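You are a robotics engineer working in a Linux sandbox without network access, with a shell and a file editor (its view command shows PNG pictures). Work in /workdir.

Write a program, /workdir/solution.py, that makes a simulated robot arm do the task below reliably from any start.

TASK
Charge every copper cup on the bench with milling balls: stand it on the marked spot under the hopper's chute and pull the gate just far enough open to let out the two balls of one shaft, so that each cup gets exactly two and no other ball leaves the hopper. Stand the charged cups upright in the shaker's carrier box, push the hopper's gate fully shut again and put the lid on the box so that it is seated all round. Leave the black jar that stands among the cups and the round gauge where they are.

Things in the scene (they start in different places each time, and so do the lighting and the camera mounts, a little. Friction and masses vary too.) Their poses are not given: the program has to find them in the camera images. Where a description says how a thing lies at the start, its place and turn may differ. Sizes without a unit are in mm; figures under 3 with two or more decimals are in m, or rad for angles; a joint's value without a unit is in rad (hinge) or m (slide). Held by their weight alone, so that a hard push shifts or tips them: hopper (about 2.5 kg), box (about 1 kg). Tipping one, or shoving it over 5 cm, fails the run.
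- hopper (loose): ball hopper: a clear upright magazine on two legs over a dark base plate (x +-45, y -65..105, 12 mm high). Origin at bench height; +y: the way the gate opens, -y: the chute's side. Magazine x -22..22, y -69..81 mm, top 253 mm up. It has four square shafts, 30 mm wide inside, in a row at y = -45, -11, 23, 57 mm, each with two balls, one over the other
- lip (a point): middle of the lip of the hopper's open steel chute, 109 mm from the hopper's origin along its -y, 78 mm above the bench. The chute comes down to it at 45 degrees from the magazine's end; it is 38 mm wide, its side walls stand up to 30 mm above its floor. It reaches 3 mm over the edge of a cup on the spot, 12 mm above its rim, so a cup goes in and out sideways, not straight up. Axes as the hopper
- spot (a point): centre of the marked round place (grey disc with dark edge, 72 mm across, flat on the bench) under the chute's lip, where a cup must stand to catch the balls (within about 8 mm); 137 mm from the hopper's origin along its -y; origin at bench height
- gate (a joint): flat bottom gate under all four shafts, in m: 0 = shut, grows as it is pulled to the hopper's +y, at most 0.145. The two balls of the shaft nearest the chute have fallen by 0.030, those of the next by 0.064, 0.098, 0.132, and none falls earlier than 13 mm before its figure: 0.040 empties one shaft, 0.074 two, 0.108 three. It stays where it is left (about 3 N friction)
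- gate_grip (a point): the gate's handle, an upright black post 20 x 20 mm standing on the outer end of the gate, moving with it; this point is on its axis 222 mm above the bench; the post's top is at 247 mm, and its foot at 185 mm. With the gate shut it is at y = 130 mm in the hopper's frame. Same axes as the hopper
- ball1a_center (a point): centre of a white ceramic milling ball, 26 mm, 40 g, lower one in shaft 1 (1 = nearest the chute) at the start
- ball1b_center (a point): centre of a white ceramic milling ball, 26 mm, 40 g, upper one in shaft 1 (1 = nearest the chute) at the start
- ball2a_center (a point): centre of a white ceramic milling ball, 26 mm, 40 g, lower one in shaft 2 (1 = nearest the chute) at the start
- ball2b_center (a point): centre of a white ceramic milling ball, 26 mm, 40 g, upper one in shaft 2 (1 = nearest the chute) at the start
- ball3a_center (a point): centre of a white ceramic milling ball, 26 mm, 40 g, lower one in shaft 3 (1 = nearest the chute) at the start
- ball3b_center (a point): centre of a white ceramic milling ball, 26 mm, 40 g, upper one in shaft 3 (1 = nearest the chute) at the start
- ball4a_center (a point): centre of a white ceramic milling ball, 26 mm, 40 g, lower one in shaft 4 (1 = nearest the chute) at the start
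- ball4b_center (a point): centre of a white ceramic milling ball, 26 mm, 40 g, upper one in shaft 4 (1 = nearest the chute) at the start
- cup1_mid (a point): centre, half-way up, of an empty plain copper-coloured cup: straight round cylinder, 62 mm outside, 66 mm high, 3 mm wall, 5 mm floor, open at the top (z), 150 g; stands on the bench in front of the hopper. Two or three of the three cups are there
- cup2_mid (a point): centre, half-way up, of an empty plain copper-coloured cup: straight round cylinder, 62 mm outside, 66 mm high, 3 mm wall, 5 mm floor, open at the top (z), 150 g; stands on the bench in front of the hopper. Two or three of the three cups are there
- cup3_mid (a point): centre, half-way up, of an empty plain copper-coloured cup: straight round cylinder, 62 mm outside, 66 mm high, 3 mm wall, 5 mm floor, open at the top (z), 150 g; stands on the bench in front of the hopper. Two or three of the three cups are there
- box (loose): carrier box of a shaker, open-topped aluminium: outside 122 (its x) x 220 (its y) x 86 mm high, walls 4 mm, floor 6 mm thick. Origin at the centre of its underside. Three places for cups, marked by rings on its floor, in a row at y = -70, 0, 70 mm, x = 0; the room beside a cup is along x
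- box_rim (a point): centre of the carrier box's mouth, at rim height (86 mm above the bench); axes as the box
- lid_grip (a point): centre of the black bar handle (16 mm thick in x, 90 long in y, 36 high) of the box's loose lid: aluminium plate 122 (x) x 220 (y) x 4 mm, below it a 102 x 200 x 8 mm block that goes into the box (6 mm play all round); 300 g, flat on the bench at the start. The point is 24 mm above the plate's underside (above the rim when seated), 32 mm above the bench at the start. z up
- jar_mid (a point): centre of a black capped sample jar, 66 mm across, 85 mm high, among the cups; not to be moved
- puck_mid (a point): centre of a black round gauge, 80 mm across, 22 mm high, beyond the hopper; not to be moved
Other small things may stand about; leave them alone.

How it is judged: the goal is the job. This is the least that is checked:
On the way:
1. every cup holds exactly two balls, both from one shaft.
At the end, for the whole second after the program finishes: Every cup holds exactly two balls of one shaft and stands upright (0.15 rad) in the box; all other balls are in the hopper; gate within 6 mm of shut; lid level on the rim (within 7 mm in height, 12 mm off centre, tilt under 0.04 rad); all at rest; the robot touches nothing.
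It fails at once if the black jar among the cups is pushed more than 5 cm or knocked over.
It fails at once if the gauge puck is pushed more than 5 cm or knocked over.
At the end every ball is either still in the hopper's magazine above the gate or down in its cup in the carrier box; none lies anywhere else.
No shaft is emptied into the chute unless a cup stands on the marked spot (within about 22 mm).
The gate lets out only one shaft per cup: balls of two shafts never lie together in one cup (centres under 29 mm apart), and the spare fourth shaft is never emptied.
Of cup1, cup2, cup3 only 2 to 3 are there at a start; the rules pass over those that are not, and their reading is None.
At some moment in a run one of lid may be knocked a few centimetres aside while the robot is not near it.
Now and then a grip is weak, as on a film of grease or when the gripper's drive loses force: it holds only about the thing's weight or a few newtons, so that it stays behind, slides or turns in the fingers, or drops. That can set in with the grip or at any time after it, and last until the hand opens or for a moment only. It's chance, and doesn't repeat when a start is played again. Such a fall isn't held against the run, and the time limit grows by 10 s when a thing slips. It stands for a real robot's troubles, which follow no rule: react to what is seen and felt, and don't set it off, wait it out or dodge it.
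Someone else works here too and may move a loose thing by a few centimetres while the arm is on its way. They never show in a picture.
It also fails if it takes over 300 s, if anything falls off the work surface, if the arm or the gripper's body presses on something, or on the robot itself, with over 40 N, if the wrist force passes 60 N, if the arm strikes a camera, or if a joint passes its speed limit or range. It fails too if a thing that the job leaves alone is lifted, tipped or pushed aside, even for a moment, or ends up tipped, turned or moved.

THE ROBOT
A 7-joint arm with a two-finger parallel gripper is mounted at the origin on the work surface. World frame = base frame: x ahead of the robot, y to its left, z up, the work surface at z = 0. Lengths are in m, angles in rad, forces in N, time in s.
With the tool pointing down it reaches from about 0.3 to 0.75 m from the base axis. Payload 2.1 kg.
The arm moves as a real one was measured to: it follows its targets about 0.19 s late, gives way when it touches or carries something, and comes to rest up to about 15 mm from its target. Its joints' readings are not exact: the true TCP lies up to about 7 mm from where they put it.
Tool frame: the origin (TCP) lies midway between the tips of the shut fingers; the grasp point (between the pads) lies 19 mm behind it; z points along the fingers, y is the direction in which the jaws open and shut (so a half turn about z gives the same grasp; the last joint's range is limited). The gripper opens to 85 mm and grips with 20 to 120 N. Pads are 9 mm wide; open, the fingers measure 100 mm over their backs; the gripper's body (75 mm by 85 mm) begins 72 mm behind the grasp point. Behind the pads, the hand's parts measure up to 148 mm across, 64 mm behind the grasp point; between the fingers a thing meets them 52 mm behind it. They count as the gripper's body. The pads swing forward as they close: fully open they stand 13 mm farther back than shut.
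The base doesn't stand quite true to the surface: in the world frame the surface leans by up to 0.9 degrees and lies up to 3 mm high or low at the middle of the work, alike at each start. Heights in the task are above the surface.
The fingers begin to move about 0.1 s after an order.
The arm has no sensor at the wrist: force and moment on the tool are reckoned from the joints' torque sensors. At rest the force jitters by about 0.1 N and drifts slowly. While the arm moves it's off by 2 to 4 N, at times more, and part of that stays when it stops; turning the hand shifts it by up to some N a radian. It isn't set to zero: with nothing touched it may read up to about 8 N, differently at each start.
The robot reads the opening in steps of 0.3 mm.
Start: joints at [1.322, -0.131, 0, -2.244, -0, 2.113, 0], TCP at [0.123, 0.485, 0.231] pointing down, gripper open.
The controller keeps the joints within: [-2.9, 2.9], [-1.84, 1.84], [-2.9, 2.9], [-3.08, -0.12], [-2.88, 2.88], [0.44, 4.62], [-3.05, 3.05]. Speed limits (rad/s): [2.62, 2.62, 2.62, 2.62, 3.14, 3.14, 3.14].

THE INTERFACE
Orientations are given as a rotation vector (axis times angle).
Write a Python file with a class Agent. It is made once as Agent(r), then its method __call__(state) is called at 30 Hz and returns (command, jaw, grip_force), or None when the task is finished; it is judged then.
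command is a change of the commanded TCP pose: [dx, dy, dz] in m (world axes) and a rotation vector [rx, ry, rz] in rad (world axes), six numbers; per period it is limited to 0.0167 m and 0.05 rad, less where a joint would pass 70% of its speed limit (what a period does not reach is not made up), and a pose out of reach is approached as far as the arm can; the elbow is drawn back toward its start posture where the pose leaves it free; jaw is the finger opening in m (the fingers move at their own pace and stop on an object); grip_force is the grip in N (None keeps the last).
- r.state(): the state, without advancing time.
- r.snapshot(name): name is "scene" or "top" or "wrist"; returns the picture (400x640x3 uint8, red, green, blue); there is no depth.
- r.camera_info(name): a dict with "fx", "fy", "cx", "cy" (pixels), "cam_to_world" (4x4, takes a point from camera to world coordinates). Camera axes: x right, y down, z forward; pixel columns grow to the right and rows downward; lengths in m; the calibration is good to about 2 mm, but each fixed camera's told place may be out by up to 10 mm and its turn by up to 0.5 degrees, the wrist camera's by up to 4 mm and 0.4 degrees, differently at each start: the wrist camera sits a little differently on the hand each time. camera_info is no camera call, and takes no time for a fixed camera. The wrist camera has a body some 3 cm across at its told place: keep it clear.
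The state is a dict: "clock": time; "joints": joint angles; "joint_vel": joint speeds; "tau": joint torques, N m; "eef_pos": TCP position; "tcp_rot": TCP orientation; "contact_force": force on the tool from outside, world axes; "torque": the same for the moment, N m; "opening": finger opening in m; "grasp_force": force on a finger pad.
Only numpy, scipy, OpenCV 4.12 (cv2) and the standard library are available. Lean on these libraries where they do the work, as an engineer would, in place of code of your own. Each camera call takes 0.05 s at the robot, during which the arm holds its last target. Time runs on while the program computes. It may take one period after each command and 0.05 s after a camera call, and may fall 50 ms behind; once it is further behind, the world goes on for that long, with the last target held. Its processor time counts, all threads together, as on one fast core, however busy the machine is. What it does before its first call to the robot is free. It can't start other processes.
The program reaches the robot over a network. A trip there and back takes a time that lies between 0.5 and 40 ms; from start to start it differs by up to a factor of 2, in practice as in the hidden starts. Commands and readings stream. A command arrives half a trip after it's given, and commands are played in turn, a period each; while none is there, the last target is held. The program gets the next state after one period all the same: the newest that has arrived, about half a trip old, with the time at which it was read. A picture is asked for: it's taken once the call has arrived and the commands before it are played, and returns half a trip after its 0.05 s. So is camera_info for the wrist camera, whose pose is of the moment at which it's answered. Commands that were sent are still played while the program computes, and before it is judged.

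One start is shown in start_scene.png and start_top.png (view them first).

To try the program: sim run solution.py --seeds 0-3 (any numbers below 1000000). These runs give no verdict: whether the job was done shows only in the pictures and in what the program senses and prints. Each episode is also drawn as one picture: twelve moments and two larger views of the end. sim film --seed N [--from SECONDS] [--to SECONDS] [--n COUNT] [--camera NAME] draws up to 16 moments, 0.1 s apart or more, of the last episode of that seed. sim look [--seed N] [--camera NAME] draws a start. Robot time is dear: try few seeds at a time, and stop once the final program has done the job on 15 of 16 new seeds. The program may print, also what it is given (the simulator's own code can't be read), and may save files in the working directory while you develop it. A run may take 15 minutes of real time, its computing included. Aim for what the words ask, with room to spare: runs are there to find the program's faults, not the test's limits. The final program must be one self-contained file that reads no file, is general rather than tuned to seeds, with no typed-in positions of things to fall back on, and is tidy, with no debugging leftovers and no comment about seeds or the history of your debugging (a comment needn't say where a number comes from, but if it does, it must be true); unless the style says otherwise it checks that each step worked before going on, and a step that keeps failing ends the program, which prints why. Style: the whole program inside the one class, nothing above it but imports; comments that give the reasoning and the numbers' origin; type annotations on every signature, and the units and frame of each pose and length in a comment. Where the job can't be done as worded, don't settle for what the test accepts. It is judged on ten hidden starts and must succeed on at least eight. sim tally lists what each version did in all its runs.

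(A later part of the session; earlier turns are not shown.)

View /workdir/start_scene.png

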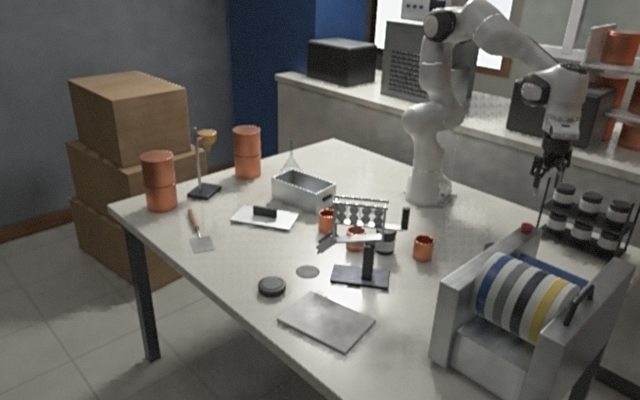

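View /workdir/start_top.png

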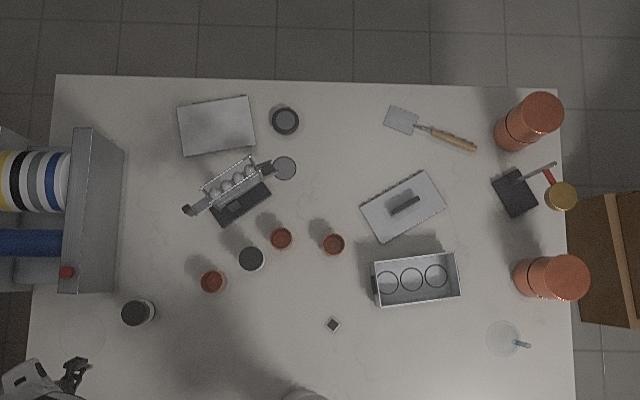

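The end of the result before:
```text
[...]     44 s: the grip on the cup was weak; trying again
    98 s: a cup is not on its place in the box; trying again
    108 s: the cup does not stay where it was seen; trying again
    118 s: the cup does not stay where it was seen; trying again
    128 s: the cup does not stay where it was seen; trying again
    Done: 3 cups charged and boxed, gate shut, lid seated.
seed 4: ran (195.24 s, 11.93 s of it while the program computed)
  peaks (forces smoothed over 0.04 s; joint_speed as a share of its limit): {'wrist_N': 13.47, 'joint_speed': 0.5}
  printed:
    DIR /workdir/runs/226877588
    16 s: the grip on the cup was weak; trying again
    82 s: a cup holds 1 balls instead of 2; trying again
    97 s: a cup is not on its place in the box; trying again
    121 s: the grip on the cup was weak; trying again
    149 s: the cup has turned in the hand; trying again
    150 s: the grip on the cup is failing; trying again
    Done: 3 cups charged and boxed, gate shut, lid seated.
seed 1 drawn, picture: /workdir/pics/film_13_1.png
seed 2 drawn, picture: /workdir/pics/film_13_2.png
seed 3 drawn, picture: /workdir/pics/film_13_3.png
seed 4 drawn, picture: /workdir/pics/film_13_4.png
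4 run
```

```bash
cd /workdir && wc -l src/* && cat src/a_head.py src/b_vision.py
```

```bash
cd /workdir && cat src/c_plan.py src/d_move.py
```

```bash
cd /workdir && cat src/e_find.py; cat debug.py show.py bc.py ed.py
```

```bash
cd /workdir && cat src/f_task.py
```

```text
   47 src/a_head.py
  334 src/b_vision.py
  328 src/c_plan.py
  176 src/d_move.py
  261 src/e_find.py
  426 src/f_task.py
 1572 total
from dataclasses import dataclass, replace
from itertools import product
from typing import Any, Generator, Iterable, NamedTuple, Optional

import cv2
import numpy as np
from scipy.spatial.transform import Rotation


class Agent:
    """Charges the cups under the hopper, stands them in the carrier box, shuts gate and lid.

    The top camera finds everything roughly. The wrist camera measures each thing again from
    close by just before it is used, and checks the result just after. Grasps and paths are
    chosen against a model of the hand and of all that stands about.

    Lengths are in m, angles in rad, forces in N, times in s. Frames:
      world  the robot's base frame; only the servo and the kinematics use it.
      bench  the world frame leaned so that the bench is z = 0; the default everywhere else.
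      own    a thing's frame: the task's axes, with the origin in the middle of its underside.
      tool   the task's tool frame, origin at the TCP.
    A "pose" is a 4x4 matrix into the bench frame. A "stance" is (x, y, z, yaw, lean) of the
    tool in the bench frame: the TCP, the heading of the tool's x axis, and how far the hand
    leans from upright toward that heading (a turn about the jaws' axis).
    """

    RATE = 30  # Hz
    # Bench frame to world frame, m. The lean is the same at each start; this is the mean of the
    # up axes that wrist pictures gave for the hopper and the box.
    BENCH = np.array([[1, 0, 0, 0], [0, 0.999895, 0.0145, 0], [0, -0.0145, 0.999895, 0],
                      [0, 0, 0, 1]])
    SPOT_Y = -0.137  # m, hopper frame
    POST_Y = 0.130  # m, hopper frame, gate shut
    GATE_STOPS = (0.040, 0.074, 0.108)  # m; each is about 10 mm from either way of going wrong
    BOX_FLOOR = 0.006  # m, bench frame
    LID_SEAT = 0.078  # m, bench frame: the rim's 86 mm less the lid's 8 mm block
    FULL_OPEN = 0.085  # m
    STRETCHED = -0.95  # rad at joint 4: 20 mm short of the arm's full reach
    AMPLE = 0.016  # m of clearance, beyond which more is not worth a worse grasp
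    SCANT = 0.002  # m of clearance, below which a move is not made

    class Mishap(Exception):
        """A step went wrong in a way that looking again and retrying may mend."""

    class Failure(Exception):
        """The job cannot be carried on."""

    # ------------------------------------------------------------------ the things

    class Part(NamedTuple):
        """A convex upright prism of a thing (own frame, m), and how its outline shows."""

        outline: np.ndarray  # corners (n, 2), anticlockwise
        low: float
        high: float
        kind: str  # "dark" inside, "copper" inside, an "edge" either way, or a dark "line"
        on_gate: bool = False  # moves along y with the hopper's gate
        density: float = 1.0  # of samples along it, and so its say

    class Solid(NamedTuple):
        """An upright block, or with a radius a cylinder, in a thing's own frame (m)."""

        x: float
        y: float
        half_x: float
        half_y: float
        low: float
        high: float
        radius: float = 0.0
        on_gate: bool = False

    @dataclass(eq=False)
    class Thing:
        """What is known of one thing on the bench."""

        kind: str
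        pose: np.ndarray  # own frame to bench frame, m
        gate: float = 0.0  # m, the hopper only
        support: float = 0.0  # share of its outlines that the last picture bore out
        tilt: float = 0.0  # rad, as it seemed in the last picture
        stowed: bool = False  # a charged cup seen in its place in the box
        on_spot: bool = False  # a cup seen on the spot, in one picture with the hopper
        charged: bool = False  # a cup for which a shaft has been emptied

        @property
        def xy(self) -> np.ndarray:
            """Place of the origin, bench frame, m."""
            return self.pose[:2, 3]

        @property
        def yaw(self) -> float:
            """Heading of the own x axis, bench frame, rad."""
            return float(np.arctan2(self.pose[1, 0], self.pose[0, 0]))

        def outward(self, points: Any) -> np.ndarray:
            """Points of the own frame in the bench frame, m."""
            return np.asarray(points) @ self.pose[:3, :3].T + self.pose[:3, 3]

        def inward(self, points: np.ndarray) -> np.ndarray:
            """Points of the bench frame in the own frame, m."""
            return (points - self.pose[:3, 3]) @ self.pose[:3, :3]

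    @staticmethod
    def upright(place: Any, yaw: float = 0.0) -> np.ndarray:
        """The pose of a level thing at a place (bench frame, m)."""
        pose = np.eye(4)
        pose[:3, :3], pose[:3, 3] = Rotation.from_euler("z", yaw).as_matrix(), place
        return pose

    @staticmethod
    def oblong(half_x: float, half_y: float, y: float = 0.0) -> np.ndarray:
        """Corners of a rectangle about (0, y), m."""
        return np.array([(-1, -1), (1, -1), (1, 1), (-1, 1)]) * (half_x, half_y) + (0, y)

    @staticmethod
    def circle(radius: float, y: float = 0.0, count: int = 40) -> np.ndarray:
        """Corners of a circle about (0, y), m."""
        angles = np.arange(count) * 2 * np.pi / count
        return np.c_[radius * np.cos(angles), y + radius * np.sin(angles)]

    def make_looks(self) -> dict:
        """The outlines of each kind of thing (own frame, m).

        The black parts have rounded edges and show about 1 mm smaller than the task's figures;
        their sizes here, and the rings', were fitted to wrist pictures.
        """
        part, oblong, circle = self.Part, self.oblong, self.circle
        return {
            "hopper": [part(oblong(0.0087, 0.0087, self.POST_Y), 0.186, 0.247, "dark", True),
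                       part(oblong(0.044, 0.084, 0.020), 0.001, 0.011, "dark"),
                       part(circle(0.0343, self.SPOT_Y), 0.0, 0.0, "line")],
            "box": [part(oblong(0.061, 0.110), 0.086, 0.086, "edge"),
                    part(oblong(0.057, 0.106), 0.086, 0.086, "edge")]
            + [part(circle(0.032, y), 0.006, 0.006, "line") for y in (-0.07, 0.0, 0.07)],
            # The plate's shadow can pass for its edge, so the handle has the greater say.
            "lid": [part(oblong(0.007, 0.0435), 0.015, 0.048, "dark", density=2.0),
                    part(oblong(0.061, 0.110), 0.012, 0.012, "edge", density=0.5)],
            "cup": [part(circle(0.0307), 0.001, 0.066, "copper")],
            "jar": [part(circle(0.032), 0.074, 0.085, "dark")],
            "puck": [part(circle(0.0385), 0.002, 0.021, "dark")],
            # The pads' dark faces with the hand fully open; their own frame is the tool frame.
            "pads": [part(oblong(0.004, 0.0005, y), -0.059, -0.015, "dark")
                     for y in (-0.0432, 0.0432)],
        }

    def make_shapes(self) -> dict:
        """The room that each kind of thing takes up (own frame, m).

        The task's figures, with the hopper's legs and chute walls and the box's handles read
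        off wrist pictures. The chute is a stair of blocks (front y, low, high).
        """
        solid = self.Solid
        chute = ((-0.110, 0.077, 0.092), (-0.117, 0.092, 0.108), (-0.109, 0.108, 0.118),
                 (-0.099, 0.118, 0.128), (-0.089, 0.128, 0.140))
        return {
            "hopper": [solid(0, 0.020, 0.045, 0.085, 0, 0.012),  # base
                       solid(0, 0.038, 0.036, 0.018, 0.012, 0.124),  # legs
                       solid(0, 0.006, 0.023, 0.076, 0.114, 0.254),  # magazine
                       solid(0, 0.080, 0.017, 0.060, 0.180, 0.190, on_gate=True),  # gate
                       solid(0, self.POST_Y, 0.010, 0.010, 0.185, 0.247, on_gate=True)]
            + [solid(0, (y - 0.069) / 2, 0.020, (-0.069 - y) / 2, low, high)
               for y, low, high in chute],
            "box": [solid(0.059 * s, 0, 0.002, 0.110, 0, 0.086) for s in (-1, 1)]
            + [solid(0, 0.108 * s, 0.061, 0.002, 0, 0.086) for s in (-1, 1)]
            + [solid(0, 0.115 * s, 0.025, 0.005, 0.055, 0.075) for s in (-1, 1)],
            "lid": [solid(0, 0, 0.061, 0.110, 0, 0.012), solid(0, 0, 0.008, 0.045, 0.012, 0.050)],
            "cup": [solid(0, 0, 0, 0, 0, 0.066, 0.031)],
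            "jar": [solid(0, 0, 0, 0, 0, 0.085, 0.033)],
            "puck": [solid(0, 0, 0, 0, 0, 0.022, 0.040)],
            # Tall equipment takes up both ends of the bench, so the hand is fenced off from
            # them; the fence's own frame is the bench frame.
            "fence": [solid(0.63, 0.75, 0.30, 0.20, 0, 0.28), solid(0.55, -0.78, 0.40, 0.20, 0, 0.25)],
        }

    def solids(self, without: Iterable[Thing] = ()) -> np.ndarray:
        """The solids of all things but those named and the one held, one row each:
        x, y, yaw, half_x, half_y, low, high, radius (bench frame, m)."""
        rows = []
        for thing in self.things:
            if thing is not self.held and thing not in without:
                for s in self.shapes[thing.kind]:
                    x, y, z = thing.outward((s.x, s.y + thing.gate * s.on_gate, 0))
                    rows.append((x, y, thing.yaw, s.half_x, s.half_y, z + s.low, z + s.high, s.radius))
        return np.array(rows, np.float32).reshape(-1, 8)

    # ------------------------------------------------------------------ pictures

    class View:
        """One picture with its camera, and the search for things' outlines in it."""

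        def __init__(self, image: np.ndarray, info: dict, camera: np.ndarray) -> None:
            """camera: the camera's pose, m."""
            self.camera = camera
            self.tcp: Optional[np.ndarray] = None  # bench frame, m; for a wrist picture only
            self.focal = np.array([info["fx"], info["fy"]])
            self.centre = np.array([info["cx"], info["cy"]])
            self.rgb = cv2.GaussianBlur(image.astype(np.float32), (0, 0), 0.7)
            # The bench fills most of a picture, so the brighter half gives the light's tint and
            # strength. Both maps are scaled to make a clear edge a step of about 1.
            self.rgb /= np.percentile(self.rgb[::8, ::8].reshape(-1, 3), 60, axis=0)
            self.grey = 1.6 * self.rgb.mean(axis=2)
            self.copper = 3.0 * (self.rgb[..., 0] - self.rgb[..., 1])
            self.clear = np.ones(image.shape[:2], np.uint8)  # 0 where the hand is in the way
            self.solids = np.zeros((0, 8))  # what else may hide things, as from Agent.solids

        def project(self, points: np.ndarray) -> np.ndarray:
            """Pixels of points (bench frame, m)."""
            local = (points - self.camera[:3, 3]) @ self.camera[:3, :3]
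            return local[..., :2] / np.maximum(local[..., 2:], 0.02) * self.focal + self.centre

        @staticmethod
        def read(layer: np.ndarray, pixels: np.ndarray) -> np.ndarray:
            """A layer's values at a 2-D array of pixels; a mask reads 0 outside the picture."""
            border = cv2.BORDER_CONSTANT if layer.dtype == np.uint8 else cv2.BORDER_REPLICATE
            return cv2.remap(layer, pixels.astype(np.float32), None, cv2.INTER_LINEAR,
                             borderMode=border)

        def hide(self, mask: np.ndarray, outline: np.ndarray, low: float, high: float) -> None:
            """Clears mask over the picture of an upright prism (bench frame, m)."""
            corners = np.vstack([np.c_[outline, np.full(len(outline), z)] for z in (low, high)])
            cv2.fillConvexPoly(mask, cv2.convexHull(self.project(corners).astype(np.int32)), 0)

        def in_sight(self, height: float) -> np.ndarray:
            """Mask of where something at this height (bench frame, m) is not hidden."""
            mask = self.clear.copy()
            for x, y, yaw, half_x, half_y, low, high, radius in self.solids:
                if high > height + 0.005 and low < self.camera[2, 3] - 0.03:
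                    outline = (Agent.circle(radius + 0.001, count=16) if radius
                               else Agent.oblong(half_x + 0.001, half_y + 0.001))
                    turn = np.array([[np.cos(yaw), np.sin(yaw)], [-np.sin(yaw), np.cos(yaw)]])
                    self.hide(mask, outline @ turn + (x, y), max(low, height),
                              min(high, self.camera[2, 3] - 0.03))
            return mask

        @staticmethod
        def walk(corners: np.ndarray, gap: float) -> tuple:
            """Points about gap apart round a polygon, and the outward direction (rad) at each.

            Gap and corners share a unit. Columns after the first two are carried along.
            """
            loop = np.vstack([corners, corners[:1]])
            sides = np.diff(loop[:, :2], axis=0)
            ends = np.r_[0, np.cumsum(np.linalg.norm(sides, axis=1))]
            count = int(np.clip(ends[-1] / gap, 8, 300))
            along = (np.arange(count) + 0.5) * ends[-1] / count
            side = sides[np.clip(np.searchsorted(ends, along) - 1, 0, len(sides) - 1)]
            points = np.column_stack([np.interp(along, ends, column) for column in loop.T])
            return points, np.arctan2(-side[:, 0], side[:, 1])

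        def answer(self, grid: np.ndarray, kind: str, bins: int) -> np.ndarray:
            """For each of bins outward directions, how well an outline of this kind fits at
            each point of a level grid (bench frame, m): 1 at best, 0 on average in clutter."""
            pixels = self.project(grid)
            flat = self.read(-self.copper if kind == "copper" else self.grey, pixels)
            weight = self.read(self.in_sight(grid[0, 0, 2]), pixels).astype(np.float32)
            if kind == "dark":  # black shows at up to 0.55 of the bench's brightness (grey 0.9)
                weight *= np.clip(3.0 - 2.5 * cv2.erode(flat, np.ones((5, 5), np.uint8)), 0, 1)
            flat = cv2.GaussianBlur(flat, (0, 0), 0.7)
            if kind == "line":
                xx, yy, xy = (cv2.Sobel(flat, -1, dx, dy) for dx, dy in ((0, 2), (2, 0), (1, 1)))
                size, angle = cv2.cartToPolar(xx - yy, 2 * xy)
                size, angle = size * (xx + yy > 0) / 0.8, angle / 2
            else:
                size, angle = cv2.cartToPolar(cv2.Sobel(flat, -1, 0, 1), cv2.Sobel(flat, -1, 1, 0))
                size /= 0.5 if kind == "edge" else 1.5
            ways = np.linspace(0, 2 * np.pi, bins, endpoint=False, dtype=np.float32)
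            cos = np.cos(angle - ways[:, None, None])
            match = 2 * cos * cos - 1 if kind in ("edge", "line") else cos * cos * cos
            return np.minimum(size, 1) * weight * match

        def search(self, around: "Agent.Thing", parts: list, reach: tuple, yaws: Iterable[float],
                   step: float) -> tuple:
            """Scores a thing's level outlines at every place of a grid, for each yaw.

            The grid lies about the thing, with half-sizes reach and spacing step (m). Each
            outline is sought in the picture as unwarped onto the outline's own height, where a
            move of the thing is a plain shift. Returns the best score of each place, the yaw
            that gave it, and the places (bench frame, m).
            """
            outlines = [p.outline + (0, around.gate * p.on_gate) for p in parts]
            pad = int(np.linalg.norm(np.vstack(outlines), axis=1).max() / step) + 2
            half = np.round(np.array(reach) / step).astype(int)
            axes = [np.arange(-n - pad, n + pad + 1) * step for n in half]
            grid = np.stack(np.meshgrid(*axes, [0.0], indexing="ij"), axis=-1)[:, :, 0]
            grid += around.pose[:3, 3]
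            bins, samples, answers = 24, [], {}
            for part, outline in zip(parts, outlines):
                # A cup is copper all over, so its foot bounds it as much as its rim does.
                for z in {part.high, part.low if part.kind == "copper" else part.high}:
                    if (z, part.kind) not in answers:
                        answers[z, part.kind] = self.answer(grid + (0, 0, z), part.kind, bins)
                    samples.append((answers[z, part.kind], *self.walk(outline, 2.5 * step / part.density)))
            nx, ny = 2 * half + 1
            best, best_yaw = np.full((nx, ny), -np.inf, np.float32), np.zeros((nx, ny))
            for yaw in yaws:
                turn = Rotation.from_euler("z", yaw).as_matrix()[:2, :2]
                score = np.zeros((nx, ny), np.float32)
                for answer, points, normals in samples:
                    shifts = np.round(points @ turn.T / step).astype(int) + pad
                    ways = np.round((normals + yaw) * bins / (2 * np.pi)).astype(int) % bins
                    for (i, j), way in zip(shifts.tolist(), ways.tolist()):
                        score += answer[way, i:i + nx, j:j + ny]
                best_yaw[score > best] = yaw
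                best = np.maximum(best, score)
            return best / sum(len(s[1]) for s in samples), best_yaw, grid[pad:-pad, pad:-pad]

        def edges(self, thing: "Agent.Thing", parts: list, masks: list, span: int) -> tuple:
            """Looks span pixels to either side of a thing's expected outlines for real ones.

            Returns, per sample in sight: its point (own frame with the gate shut, m), whether
            it rides on the gate, its normal in the picture, and the pixel found (NaN if none).
            """
            rows, steps = [], np.arange(-span - 3, span + 3.1, 0.5)
            for part, mask in zip(parts, masks):
                corners = np.vstack([np.c_[part.outline, np.full(len(part.outline), z)]
                                     for z in (part.low, part.high)])
                pulled = (0, thing.gate * part.on_gate, 0)
                pixels = self.project(thing.outward(corners + pulled))
                hull = cv2.convexHull(pixels.astype(np.float32), returnPoints=False)[:, 0]
                points, ways = self.walk(np.c_[pixels[hull], corners[hull]], 3.0 / part.density)
                points, normals = points[:, 2:], np.c_[np.cos(ways), np.sin(ways)]
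                pixels = self.project(thing.outward(points + pulled))
                layer = -self.copper if part.kind == "copper" else self.grey
                cut = self.read(layer, pixels[:, None] + steps[:, None] * normals[:, None])
                if part.kind == "line":
                    strength = np.minimum(cut[:, :-10], cut[:, 10:]) - cut[:, 5:-5]
                else:
                    strength = cut[:, 7:-3] - cut[:, 3:-7]
                    strength = 2 * np.abs(strength) if part.kind == "edge" else strength
                left, middle, right = strength[:, :-2], strength[:, 1:-1], strength[:, 2:]
                offsets = steps[6:-6]
                # Of the peaks, take the strongest, with a liking for the near ones.
                peak = (middle >= left) & (middle >= right) & (middle > 0.12)
                merit = peak * np.minimum(middle, 0.8) * (1 - 0.5 * np.abs(offsets) / span)
                pick = np.arange(len(points)), merit.argmax(axis=1)
                bend = np.minimum(left[pick] - 2 * middle[pick] + right[pick], -1e-6)
                shift = offsets[pick[1]] + 0.25 * (left[pick] - right[pick]) / bend
                found = pixels + np.where(merit[pick] > 0, shift, np.nan)[:, None] * normals
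                seen = self.read(mask, pixels[None])[0] > 0
                rows.append(np.c_[points, np.full(len(points), part.on_gate), normals, found][seen])
            table = np.vstack(rows)
            return table[:, :3], table[:, 3], table[:, 4:6], table[:, 6:]

        def fit(self, start: "Agent.Thing", parts: list, freedom: tuple,
                spans: tuple = (7, 4, 2)) -> "Agent.Thing":
            """Moves a thing until its outlines lie on the picture's (robust Gauss-Newton).

            freedom: how far start may be off (one sigma) along its own x, y, z (m), about
            them (rad), and in the gate (m).
            """
            def moved(change: np.ndarray) -> "Agent.Thing":
                shift = np.eye(4)
                shift[:3, :3] = Rotation.from_rotvec(change[3:6]).as_matrix()
                shift[:3, 3] = change[:3]
                return replace(start, pose=start.pose @ shift, gate=start.gate + change[6])

            def misses(change: np.ndarray) -> np.ndarray:
                there = moved(change)
                pixels = self.project(there.outward(points + np.outer(on_gate, (0, there.gate, 0))))
                return np.nan_to_num(((pixels - found) * normals).sum(axis=1), nan=1e3)

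            masks = [self.in_sight(start.pose[2, 3] + part.high) for part in parts]
            change, prior = np.zeros(7), 1 / np.maximum(freedom, 1e-6) ** 2
            for span in spans:
                points, on_gate, normals, found = self.edges(moved(change), parts, masks, span)
                miss = misses(change)
                slope = np.column_stack([misses(change + d) - miss for d in np.eye(7) * 1e-5]) / 1e-5
                update = np.zeros(7)
                for _ in range(5):
                    # Neighbouring samples err alike, so each counts as a 2 pixel reading only.
                    weight = 0.25 / (1 + ((miss + slope @ update) / (0.35 * span)) ** 2) ** 2
                    update = -np.linalg.solve((slope.T * weight) @ slope + np.diag(prior),
                                              slope.T @ (weight * miss) + prior * change)
                change = change + update
            # A thing can slide along its long sides and still match most samples, so the
            # support is that of the worst direction; and a sliver proves nothing, so at least
            # 10 samples' worth is asked for in each.
            across = (normals @ Agent.circle(1.0, count=16).T) ** 2
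            share = across[np.abs(misses(change)) < 1.5].sum(axis=0) / np.maximum(across.sum(axis=0), 10)
            return replace(moved(change), support=float(share.min()))
```

```text
    # ------------------------------------------------------------------ the arm and the hand

    @staticmethod
    def tools(stances: np.ndarray) -> np.ndarray:
        """The tool's poses (n, 4, 4) for stances (n, 5), m."""
        stances = np.atleast_2d(stances)
        poses = np.tile(np.eye(4), (len(stances), 1, 1))
        angles = np.c_[stances[:, 3:], np.full(len(stances), np.pi)]
        poses[:, :3, :3], poses[:, :3, 3] = Rotation.from_euler("ZYX", angles).as_matrix(), stances[:, :3]
        return poses

    @staticmethod
    def twist(goal: np.ndarray, now: np.ndarray) -> np.ndarray:
        """Shift (m) and rotation vector from one 4x4 matrix to another, in their parent frame."""
        turn = Rotation.from_matrix(goal[:3, :3] @ now[:3, :3].T)
        return np.r_[goal[:3, 3] - now[:3, 3], turn.as_rotvec()]

    @staticmethod
    def shifted(matrix: np.ndarray, twist: np.ndarray) -> np.ndarray:
        """A 4x4 matrix moved by a twist (m, rad) given in its parent frame."""
        result = matrix.copy()
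        result[:3, :3] = Rotation.from_rotvec(twist[3:]).as_matrix() @ matrix[:3, :3]
        result[:3, 3] += twist[:3]
        return result

    @staticmethod
    def links(joints: np.ndarray) -> np.ndarray:
        """Frames of the 7 joints and of the tool in the world frame, m.

        Franka's published DH table, which gives the robot's own readings with the TCP 298 mm
        along the last axis.
        """
        frames, frame = [], np.eye(4)
        for a, d, twist, angle in zip((0, 0, 0, 0.0825, -0.0825, 0, 0.088, 0),
                                      (0.333, 0, 0.316, 0, 0.384, 0, 0, 0.298),
                                      (0, -1, 1, 1, -1, 1, 1, 0), (*joints, 0)):
            c, s, flat = np.cos(angle), np.sin(angle), 1 - abs(twist)
            frame = frame @ np.array([[c, -s, 0, a], [s * flat, c * flat, -twist, -d * twist],
                                      [s * twist, c * twist, flat, d * flat], [0, 0, 0, 1]])
            frames.append(frame)
        return np.array(frames)

    @staticmethod
    def jacobian(frames: np.ndarray, point: np.ndarray) -> np.ndarray:
        """6x7 Jacobian of a point on the tool (world frame, m)."""
        axes = frames[:7, :3, 2]
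        return np.vstack([np.cross(axes, point - frames[:7, :3, 3]).T, axes.T])

    def elbow(self, stances: np.ndarray) -> np.ndarray:
        """Roughly joint 4 for each stance, from the triangle of shoulder, elbow and wrist.

        At -0.47 rad the arm is stretched straight, and beyond its reach it stays at that.
        """
        poses = self.tools(stances)
        axis = poses[:, :3, 2]
        to_shoulder = (0, 0, 0.333) - poses[:, :3, 3] + 0.298 * axis
        along = (to_shoulder * axis).sum(axis=1)
        across = np.linalg.norm(np.cross(to_shoulder, axis), axis=1) - 0.088
        upper, fore = np.hypot(0.316, 0.0825), np.hypot(0.384, 0.0825)
        cos = (along ** 2 + across ** 2 - upper ** 2 - fore ** 2) / (2 * upper * fore)
        return -0.467 - np.arccos(np.clip(cos, -1, 1))

    def reachable(self, stance: np.ndarray, solids: np.ndarray) -> bool:
        """Whether the arm takes a stance in comfort, with its wrist clear of the solids.

        The controller draws joint 3 back to zero, so it is held there. The limits keep the
        wrist off the upper arm (joint 4), away from its singular postures (joints 4, 5, 6),
        and the last joint 0.25 rad inside its range.
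        """
        goal, free = self.BENCH @ self.tools(stance)[0], [0, 1, 3, 4, 5, 6]
        bearing = np.arctan2(stance[1], stance[0])
        joints = np.array([bearing, 0.2, 0, -2.2, 0, 2.4, bearing - stance[3]])
        for _ in range(25):
            frames = self.links(joints)
            error = self.twist(goal, frames[7])
            if np.abs(error).max() < 1e-3:
                break
            step = np.linalg.lstsq(self.jacobian(frames, frames[7, :3, 3])[:, free], error)[0]
            joints[free] += step / max(1, np.abs(step).max() / 0.4)
        else:
            return False
        if not (-2.9 < joints[3] < self.STRETCHED and abs(joints[4]) < 1.2 and joints[5] < 3.0
                and abs(joints[6]) < 2.8):
            return False
        # Joint 6's housing: about 55 mm in radius and 130 mm to either side.
        wrist = frames[5, :3, 3] + np.outer((-0.075, 0, 0.075), frames[5, :3, 2])
        return bool(self.distances(wrist, solids).min() > 0.065)

    @classmethod
    def hand(cls, opening: float) -> np.ndarray:
        """Spheres (x, y, z, radius; tool frame, m) that fill the hand at an opening (m).

        Read off top-camera pictures of the hand held level; worked here in mm.
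        """
        pad = 500 * opening
        tip = np.sqrt(57.15 ** 2 - (pad - 5) ** 2) - 56.9  # the pads swing on 57 mm links
        side = [(0, pad + 3.5, tip - z, 5) for z in (4, 11, 18, 25)]
        side += [(0, pad + 6, tip - z, 7.5) for z in (30, 38, 46, 54)]
        for x, u in product((-1, 1), np.linspace(0, 1, 4)):
            side += [(6 * x, pad + 26 + u * (36 - pad), tip - 68 - u * 48, 8),  # outer link
                     (12 * x, pad + 6 + u * (6 - pad), tip - 65 - u * (52 + tip), 8)]  # inner link
        side += [(0, pad + 15, tip - 66, 10), (7, 14, -103, 13), (-7, 14, -103, 13), (0, 26, -125, 19)]
        body = [(x, y, -153, 12) for x, y in cls.circle(26, count=10)]
        body += [(x, y, -213, 15) for x, y in cls.circle(30, count=10)]
        body += [(0, 0, -178, 38), (0, 0, -245, 46), (0, 0, -290, 46), (0, 0, -335, 46),
                 (55, 18, -218, 22), (56, 48, -215, 20), (60, 68, -213, 16),  # boss on the last link
                 (-74, 11, -172, 20)]  # camera
        return np.vstack([side, np.multiply(side, (1, -1, 1, 1)), body]) / 1000

    def load(self, kind: str, hold: np.ndarray) -> np.ndarray:
        """Spheres (tool frame, m) round the outside of a carried cup or lid.

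        hold: the thing's own frame in the tool frame, m.
        """
        if kind == "cup":
            own = [(x, y, z, 0.003) for z in (0.003, 0.023, 0.043, 0.063)
                   for x, y in self.circle(0.028, count=20)]
        else:
            own = [(x, y, 0.006, 0.006) for size in ((0.055, 0.104), (0.02, 0.07))
                   for x, y in self.View.walk(self.oblong(*size), 0.012)[0]]
        own = np.array(own)
        return np.c_[own[:, :3] @ hold[:3, :3].T + hold[:3, 3], own[:, 3]]

    # ------------------------------------------------------------------ planning

    class Grip(NamedTuple):
        """How a kind of thing is held, m."""

        height: float  # of the held point on the thing's axis, own frame
        depth: float  # of that point behind the TCP, tool frame
        width: float
        lean: float  # rad, the liked one
        openings: tuple  # to come and go with, the roomiest first

    # A cup is held by its top 25 mm, so that the knuckles stay above the box's rim and the
    # chute; its weight then hangs below the pads. The lid's tips end 12 mm above its plate.
    GRIPS = {"cup": Grip(0.055, 0.023, 0.062, 0.26, (0.085, 0.073)),
             "lid": Grip(0.040, 0.016, 0.016, 0.0, (0.050, 0.034))}
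    # The first lean clears the chute and points the wrist camera straight down into the cup.
    LEANS = (0.26, -0.26, 0.44, -0.44, 0.12, -0.12, 0.61, -0.61, 0.78, -0.78)

    class Site(NamedTuple):
        """How to take a thing from a place, or leave it there."""

        stance: np.ndarray  # with the thing at the place
        opening: float  # m
        empty_way: list  # shifts of the stance (bench frame, m) that take the open hand out
        laden_way: list  # the same with the thing in the hand
        merit: float  # m: the least clearance, less the dislikes

    @staticmethod
    def distances(points: np.ndarray, solids: np.ndarray) -> np.ndarray:
        """Signed distance of each point (bench frame, m) from the nearest solid, m."""
        points = points.astype(np.float32)
        flat = points.reshape(-1, 3)
        low_corner, high_corner = flat.min(axis=0) - 0.1, flat.max(axis=0) + 0.1
        least = np.full(points.shape[:-1], 0.1, np.float32)
        for x, y, yaw, half_x, half_y, low, high, radius in solids:
            size = np.hypot(half_x, half_y) + radius
            if (low_corner[:2] - size > (x, y)).any() or (high_corner[:2] + size < (x, y)).any():
                continue
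            dx, dy, c, s = points[..., 0] - x, points[..., 1] - y, np.cos(yaw), np.sin(yaw)
            u, v = np.abs(c * dx + s * dy) - half_x, np.abs(c * dy - s * dx) - half_y
            side = (np.hypot(np.maximum(u, 0), np.maximum(v, 0))
                    + np.minimum(np.maximum(u, v), 0) - radius)
            up = np.maximum(low - points[..., 2], points[..., 2] - high)
            least = np.minimum(least, np.hypot(np.maximum(side, 0), np.maximum(up, 0))
                               + np.minimum(np.maximum(side, up), 0))
        return least

    def clearance(self, stances: np.ndarray, spheres: np.ndarray, solids: np.ndarray) -> np.ndarray:
        """For each stance, the gap (m) between spheres of the tool frame and the solids."""
        poses = self.tools(stances)
        points = spheres[:, :3] @ poses[:, :3, :3].transpose(0, 2, 1) + poses[:, None, :3, 3]
        return (self.distances(points, solids) - spheres[:, 3]).min(axis=1)

    @staticmethod
    def along(stance: np.ndarray, way: Iterable[Any]) -> list:
        """The stances of a way, given as shifts (bench frame, m) of one stance."""
        return [stance + np.r_[shift, 0, 0] for shift in way]

    def best_way(self, stance: np.ndarray, ways: list, bodies: list, solids: np.ndarray,
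                 enough: float) -> tuple:
        """The first of the ways out that has enough clearance (m), else the roomiest.

        A way must end where the hand can rise freely above everything. bodies: pairs of
        spheres (tool frame, m) and the clearance (m) that is added to theirs.
        """
        best = (-np.inf, ways[0])
        for way in ways:
            stops = [stance, *self.along(stance, way)]
            path = np.vstack([np.linspace(a, b, int(np.linalg.norm(b - a) / 0.012) + 2)
                              for a, b in zip(stops, stops[1:])]
                             + self.along(stops[-1], np.outer(np.arange(0.015, 0.25, 0.02), (0, 0, 1))))
            gap = np.inf
            for spheres, bonus in bodies:
                if gap > max(best[0], self.SCANT):
                    gap = min(gap, self.clearance(path, spheres, solids).min() + bonus)
            if gap > best[0] + 0.001:
                best = (gap, way)
            if best[0] >= enough - 0.001:
                break
        return best

    def plan_site(self, thing: Thing, place: np.ndarray, leans: Iterable[float], liked_yaw: float,
                  yaws: Optional[Iterable[float]] = None, ignore: Iterable[Thing] = ()
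                  ) -> Optional[Site]:
        """The best grasp of a cup or the lid standing at a place (a pose, m), if there is one.

        The same plan serves to fetch the thing from there and to bring it there. All yaws are
        tried unless some are given. If the thing is in the hand, it stays as it is held.
        """
        grip, solids = self.GRIPS[thing.kind], self.solids([thing, *ignore])
        held_at = (0, 0, -grip.depth)
        if thing is self.held:
            held_at = (self.hold @ (0, 0, grip.height, 1))[:3]
        yaws = liked_yaw + np.arange(24) * np.pi / 12 if yaws is None else np.array(yaws)
        bearing = np.arctan2(place[1, 3], place[0, 3])
        yaws = (yaws - bearing + np.pi) % (2 * np.pi) - np.pi + bearing
        stances = np.array([(0, 0, 0, yaw, lean) for lean in leans for yaw in yaws])
        stances[:, :3] = (place @ (0, 0, grip.height, 1))[:3] - self.tools(stances)[:, :3, :3] @ held_at
        # Dislikes are weighed in metres of clearance: for a long turn, an odd lean, narrow jaws.
        dislike = (0.001 * np.abs(stances[:, 3] - liked_yaw) + 0.002 * (stances[:, 4] < 0)
                   + 0.01 * np.abs(np.abs(stances[:, 4]) - grip.lean))
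        options = []
        for rank, opening in enumerate(grip.openings):
            gaps = np.minimum(self.clearance(stances, self.hand(opening), solids), self.AMPLE)
            options += [(gap - cost - 0.004 * rank, gap, opening, stance)
                        for gap, cost, stance in zip(gaps, dislike, stances) if gap > self.SCANT]
        lift = 0.004  # a third of the 12 mm between a cup's rim and the chute's lip
        best, tried = None, 0
        for bound, gap, opening, stance in sorted(options, key=lambda option: -option[0]):
            if tried == 12 or (best and best.merit >= bound - 0.002):
                break
            if not self.reachable(stance, solids):
                continue
            tried += 1
            yaw, lean = stance[3:]
            slants = [lean, 0] + [np.copysign(s, lean) for s in (0.7, 1.05, 1.4)]
            empty_ways = [[length * np.array([np.sin(s) * np.cos(yaw), np.sin(s) * np.sin(yaw), np.cos(s)])]
                          for length, s in product((0.075, 0.12), slants)]
            away = yaw + np.pi * (lean < 0)
            laden_ways = [[(0, 0, 0.02)]] + [
                [(0, 0, lift)] + [(length * np.cos(away + turn), length * np.sin(away + turn), z)
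                                  for z in (lift, 0.02)]
                for length, turn in product((0.03, 0.06, 0.11), (0, 0.6, -0.6, 1.2, -1.2, 1.7, -1.7))]
            load = self.load(thing.kind, np.linalg.inv(self.tools(stance)[0]) @ place)
            # The thing may stand closer to others than is ample, and its way need be no
            # roomier than that; under the chute it also gives up the lift.
            standing = self.clearance(stance, load, solids)[0]
            tight = self.AMPLE - min(standing, 0.012 - lift - 0.002)
            laden = [(load, tight), (self.hand(grip.width), 0.0)]
            room, empty_way = self.best_way(stance, empty_ways, [(self.hand(opening), 0.0)], solids, gap)
            room = min(room, gap)
            if room > self.SCANT:
                laden_room, laden_way = self.best_way(stance, laden_ways, laden, solids, room)
                room = min(room, laden_room)
                if room > self.SCANT and (not best or bound - gap + room > best.merit):
                    best = self.Site(stance, opening, empty_way, laden_way, bound - gap + room)
        return best

    def timed(self, stops: list, speed: float, blend: float) -> np.ndarray:
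        """Stances, one per period, from the present one through the stops.

        Each leg is a minimum-jerk move with a peak of speed (m/s), 1.1 rad/s and 0.7 m/s^2 at
        most, and overlaps the last by the share blend of the shorter one's time. The whole is
        slowed if the elbow would pass 1.1 rad/s, well before the controller cuts commands.
        """
        legs = np.diff([self.stance, *stops], axis=0)
        legs = legs[np.abs(legs).max(axis=1) > 1e-4]
        if not len(legs):
            return np.array(stops[-1:])
        lengths, turns = np.linalg.norm(legs[:, :3], axis=1), np.linalg.norm(legs[:, 3:], axis=1)
        times = np.maximum.reduce([1.875 * lengths / speed, 1.875 * turns / 1.1,
                                   np.sqrt(5.8 * lengths / 0.7), np.full(len(legs), 0.3)])
        for _ in range(2):
            starts = np.r_[0, np.cumsum(times[:-1] - blend * np.minimum(times[:-1], times[1:]))]
            clock = np.arange(1, np.ceil((starts + times).max() * self.RATE) + 1) / self.RATE
            u = np.clip((clock[:, None] - starts) / times, 0, 1)
            path = self.stance + (u ** 3 * (10 - 15 * u + 6 * u * u)) @ legs
            times *= np.clip(np.abs(np.diff(self.elbow(path))).max() * self.RATE / 1.1, 1, 2)
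        return path

    def within_reach(self, stance: np.ndarray) -> np.ndarray:
        """A stance, moved toward or away from the base as far as the elbow needs."""
        outward = np.r_[stance[:2] / np.linalg.norm(stance[:2]), 0, 0, 0]
        options = stance + np.outer(sorted(np.arange(-30, 31) * 0.005, key=abs), outward)
        bends = self.elbow(options)
        return options[((bends < self.STRETCHED) & (bends > -2.95)).argmax()]

    def route(self, goal: np.ndarray) -> np.ndarray:
        """The lowest up-across-down path to a stance that keeps clear of everything.

        At each height the straight way is tried, then ways that bow to the side. 30 mm are
        kept in the open, where the arm is fast and things may have been shifted; near the
        ends, as much as the ends themselves have.
        """
        solids = self.solids()
        spheres = self.hand(self.state["opening"] if self.held else max(self.jaw, self.state["opening"]))
        if self.held:
            spheres = np.vstack([spheres, self.load(self.held.kind, self.hold)])
        ends = np.array([self.stance, goal])
        end_gaps = np.minimum(self.clearance(ends, spheres, solids), self.AMPLE)
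        lowest = ends[:, 2].max()
        heights = [lowest] + [z for z in (0.10, 0.15, 0.20, 0.26, 0.30, 0.33, 0.36) if z > lowest + 0.01]
        sideways = np.r_[goal[1] - self.stance[1], self.stance[0] - goal[0], 0, 0, 0]
        bows = (0, 0.3, -0.3) if np.linalg.norm(sideways) > 0.12 else (0,)
        options = [(0.5, z, bow) for z in heights for bow in bows if z < 0.21 or not bow]
        best = (-np.inf, None)
        for blend, z, bow in options + [(0.15, z, 0) for z in heights]:
            stops = [np.r_[end[:2], z, end[3:]] for end in ends]
            if bow:
                stops.insert(1, np.mean(stops, axis=0) + bow * sideways)
            path = self.timed([*map(self.within_reach, stops), goal], 0.36, blend)
            probes = path[np.unique(np.cumsum(np.abs(np.diff(path, axis=0, prepend=path[:1]))
                                              @ (1, 1, 1, 0.1, 0.2)) // 0.018, return_index=True)[1]]
            off_ends = np.linalg.norm(probes[:, None, :2] - ends[:, :2], axis=2)
            wanted = np.minimum((end_gaps - 0.004 + 0.25 * off_ends).min(axis=1), 0.03)
            spare = (self.clearance(probes, spheres, solids) - wanted).min()
            bends = self.elbow(probes)
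            if bends.max() > self.STRETCHED + 0.2 or bends.min() < -3.0:
                spare -= 1.0
            if spare > best[0]:
                best = (spare, path)
            if spare >= 0:
                break
        return best[1]

    # ------------------------------------------------------------------ moving

    def __init__(self, r: Any) -> None:
        self.robot = r
        self.looks, self.shapes = self.make_looks(), self.make_shapes()
        self.things = [self.Thing("fence", np.eye(4))]
        self.held: Optional[Agent.Thing] = None
        self.hold = np.eye(4)  # the held thing's own frame in the tool frame, m
        self.jaw, self.squeeze = self.FULL_OPEN, 20.0  # m, N
        # The directions in which the servo winds up until the error is gone, as a 6x6
        # projection (world frame): fewer than all while the hand is on something fixed.
        self.firm = np.eye(6)
        self.failing = False  # the grip on the held thing has been seen or felt to be weak
        self.lost: Optional[Agent.Thing] = None  # a thing that has to be found again
        self.shafts_emptied, self.gate_shut, self.covered = 0, False, False
        self.gate_zero: Optional[float] = None  # m, what the pictures make of the shut gate
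        self.state = r.state()
        self.calm = self.state["contact_force"]  # N, world frame: the reading's slow drift
        tool = self.measured()
        self.stance = np.r_[tool[:3, 3], np.arctan2(tool[1, 0], tool[0, 0]), 0.0]  # wanted now
        self.commanded = self.expected = self.BENCH @ tool  # tool frame to world frame, m
        self.history = [self.commanded] * 4
        self.integral = np.zeros(6)  # world frame, m and rad
        self.job = self.run()

    def __call__(self, state: dict) -> Optional[tuple]:
        self.state = state
        self.calm = self.calm + np.clip(state["contact_force"] - self.calm, -4, 4) / self.RATE
        try:
            next(self.job)
        except StopIteration:
            return None
        except self.Failure as failure:
            print(f"Stopped: {failure}")
            return None
        return self.servo(), self.jaw, self.squeeze

    def measured(self) -> np.ndarray:
        """The tool's pose by the joints' readings, m."""
        world = self.shifted(np.eye(4), np.r_[self.state["eef_pos"], self.state["tcp_rot"]])
        return np.linalg.inv(self.BENCH) @ world

    def servo(self) -> np.ndarray:
        """The command (world frame, m and rad) that brings the arm to the wanted stance.

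        Left alone the arm sticks up to 15 mm short, because of friction in its joints. So the
        command is offset by a PID term, and by what its springs need to overcome 70% of that
        friction. Springs (Nm/rad; N/m at the flange) and friction (Nm) are from a fit to
        logged moves; the gains were tuned on a simulation of that fit.
        """
        wanted = self.BENCH @ self.tools(self.stance)[0]
        # The error is taken against where an arm with the usual lag would be by now.
        advance = 0.25 * self.twist(self.history[0], self.expected)
        self.expected = self.shifted(self.expected, advance)
        velocity = self.twist(wanted, self.history[-1]) * self.RATE
        self.history = self.history[1:] + [wanted]
        error = self.twist(self.expected, self.BENCH @ self.measured())
        frames = self.links(self.state["joints"])
        at_tcp = self.jacobian(frames, frames[7, :3, 3])
        at_flange = self.jacobian(frames, frames[6, :3, 3] + 0.107 * frames[6, :3, 2])
        springs = (np.diag([40, 30, 50, 25, 35, 25, 10])
                   + (at_flange.T * (750, 750, 750, 15, 15, 15)) @ at_flange)
        urge = np.clip(np.linalg.pinv(at_tcp) @ (error + 0.1 * velocity) / 0.003, -1, 1)
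        friction = 0.7 * np.array([0.35, 1.75, 0.4, 1.45, 1.0, 0.55, 0.37]) * urge
        if np.linalg.norm(self.state["contact_force"] - self.calm) < 12.0:
            self.integral = self.integral + self.firm @ error * 2.5 / self.RATE
        damping = 0.08 * (advance * self.RATE - at_tcp @ self.state["joint_vel"])
        offset = 0.8 * error + self.integral + damping + at_tcp @ np.linalg.solve(springs, friction)
        command = self.twist(self.shifted(wanted, offset), self.commanded)
        command /= max(1, np.linalg.norm(command[:3]) / 0.0165, np.linalg.norm(command[3:]) / 0.049)
        self.commanded = self.shifted(self.commanded, command)
        return command

    def tick(self) -> Generator:
        """Lets one period pass, and notices if the grip weakens or what it held is gone."""
        yield
        if self.held:
            self.held.pose = self.measured() @ self.hold
            self.failing |= self.state["grasp_force"] < 0.6 * self.squeeze
            if self.state["opening"] < self.GRIPS[self.held.kind].width - 0.007:
                raise self.Mishap(f"the {self.held.kind} slipped out of the hand")

    def wait(self, seconds: float) -> Generator:
        for _ in range(round(seconds * self.RATE)):
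            yield from self.tick()

    def settle(self, tolerance: float = 0.001) -> Generator:
        """Waits, 1.5 s at most, until the TCP is at rest within tolerance (m) of the stance."""
        recent = []
        for _ in range(round(1.5 * self.RATE)):
            yield from self.tick()
            error = self.twist(self.tools(self.stance)[0], self.measured()) * np.repeat([1, 0.2], 3)
            recent = recent[-3:] + [error]
            if (len(recent) == 4 and np.abs(error).max() < tolerance
                    and np.abs(error - recent[0]).max() < 0.0008):
                return

    def straight_down(self) -> Optional[np.ndarray]:
        """The stance with the held thing on the bench below it, if there is room for that."""
        stance = self.stance - (0, 0, (self.tools(self.stance)[0] @ self.hold)[2, 3], 0, 0)
        spheres = np.vstack([self.hand(self.FULL_OPEN), self.load(self.held.kind, self.hold)])
        solids = np.vstack([self.solids(), self.clutter])
        over_box = self.in_box(replace(self.held, pose=self.tools(stance)[0] @ self.hold))
        if over_box or self.clearance(np.linspace(stance, self.stance, 8), spheres, solids).min() < 0.01:
            return None
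        return stance

    def follow(self, path: np.ndarray, guard: float, bail: bool = False) -> Generator:
        """Runs along a path of stances; backs off if the force changes by over guard (N).

        With bail, a failing grip ends the move as soon as there is bare bench below.
        """
        recent = []
        for index, stance in enumerate(path):
            self.stance = stance
            yield from self.tick()
            if bail and self.held and self.failing and self.straight_down() is not None:
                raise self.Mishap(f"the grip on the {self.held.kind} is failing")
            recent = recent[-2:] + [np.linalg.norm(self.state["contact_force"] - self.calm)]
            if min(recent) > guard:
                # The arm lags some 7 periods, so the touch lies that far back along the path.
                yield from self.follow(self.timed([path[max(0, index - 14)]], 0.3, 0), np.inf)
                raise self.Mishap(f"the hand ran into something ({recent[-1]:.0f} N)")

    def glide(self, stops: list, speed: float = 0.13) -> Generator:
        """A slow, guarded move through stances, at speed (m/s) at most."""
        yield from self.follow(self.timed(stops, speed, 0.25), 12.0)

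    def travel(self, goal: np.ndarray) -> Generator:
        """A fast move to a stance, over whatever is in between."""
        yield from self.follow(self.route(goal), 20.0, bail=True)

    def open_hand(self, opening: float) -> Generator:
        """Moves the empty fingers to an opening (m)."""
        self.held, self.jaw, self.failing = None, opening, False
        for _ in range(2 * self.RATE):
            if abs(self.state["opening"] - opening) < 0.0015:
                return
            yield from self.tick()
        raise self.Mishap("the fingers are blocked")

    def close_hand(self, width: float, force: float) -> Generator:
        """Grips with a force (N) something of a known width (m)."""
        self.jaw, self.squeeze, self.firm = 0.0, force, np.zeros((6, 6))
        recent = []
        for _ in range(2 * self.RATE):
            yield from self.tick()
            recent = recent[-7:] + [self.state["opening"]]
            if len(recent) == 8 and np.ptp(recent[2:]) < 0.0005:
                break
        if abs(recent[-1] - width) > 0.005:
            raise self.Mishap(f"the fingers shut to {recent[-1]:.3f} m instead of {width:.3f} m")

    def touch_down(self, floor: float) -> Generator:
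        """Lowers the held thing until it stands; returns by how much (m) that was above the
        TCP height floor (bench frame, m), at which it should.

        Hand and arm give way, so a good landing reads 1 to 7 mm low.
        """
        forces = []
        for _ in range(4):
            yield from self.tick()
            forces.append(self.state["contact_force"][2])
        calm, start = np.mean(forces), self.integral
        for _ in range(3 * self.RATE):
            self.stance = self.stance - (0, 0, 0.016 / self.RATE, 0, 0)
            yield from self.tick()
            forces = forces[-1:] + [self.state["contact_force"][2]]
            height = self.measured()[2, 3]
            if min(forces) > calm + 5.0 or height < floor - 0.010:
                break
        # Take the pressure off, or the hand would spring down as it lets go.
        self.stance[2], self.integral, self.firm = height, start, np.zeros((6, 6))
        yield from self.wait(0.15)
        return height - floor
```

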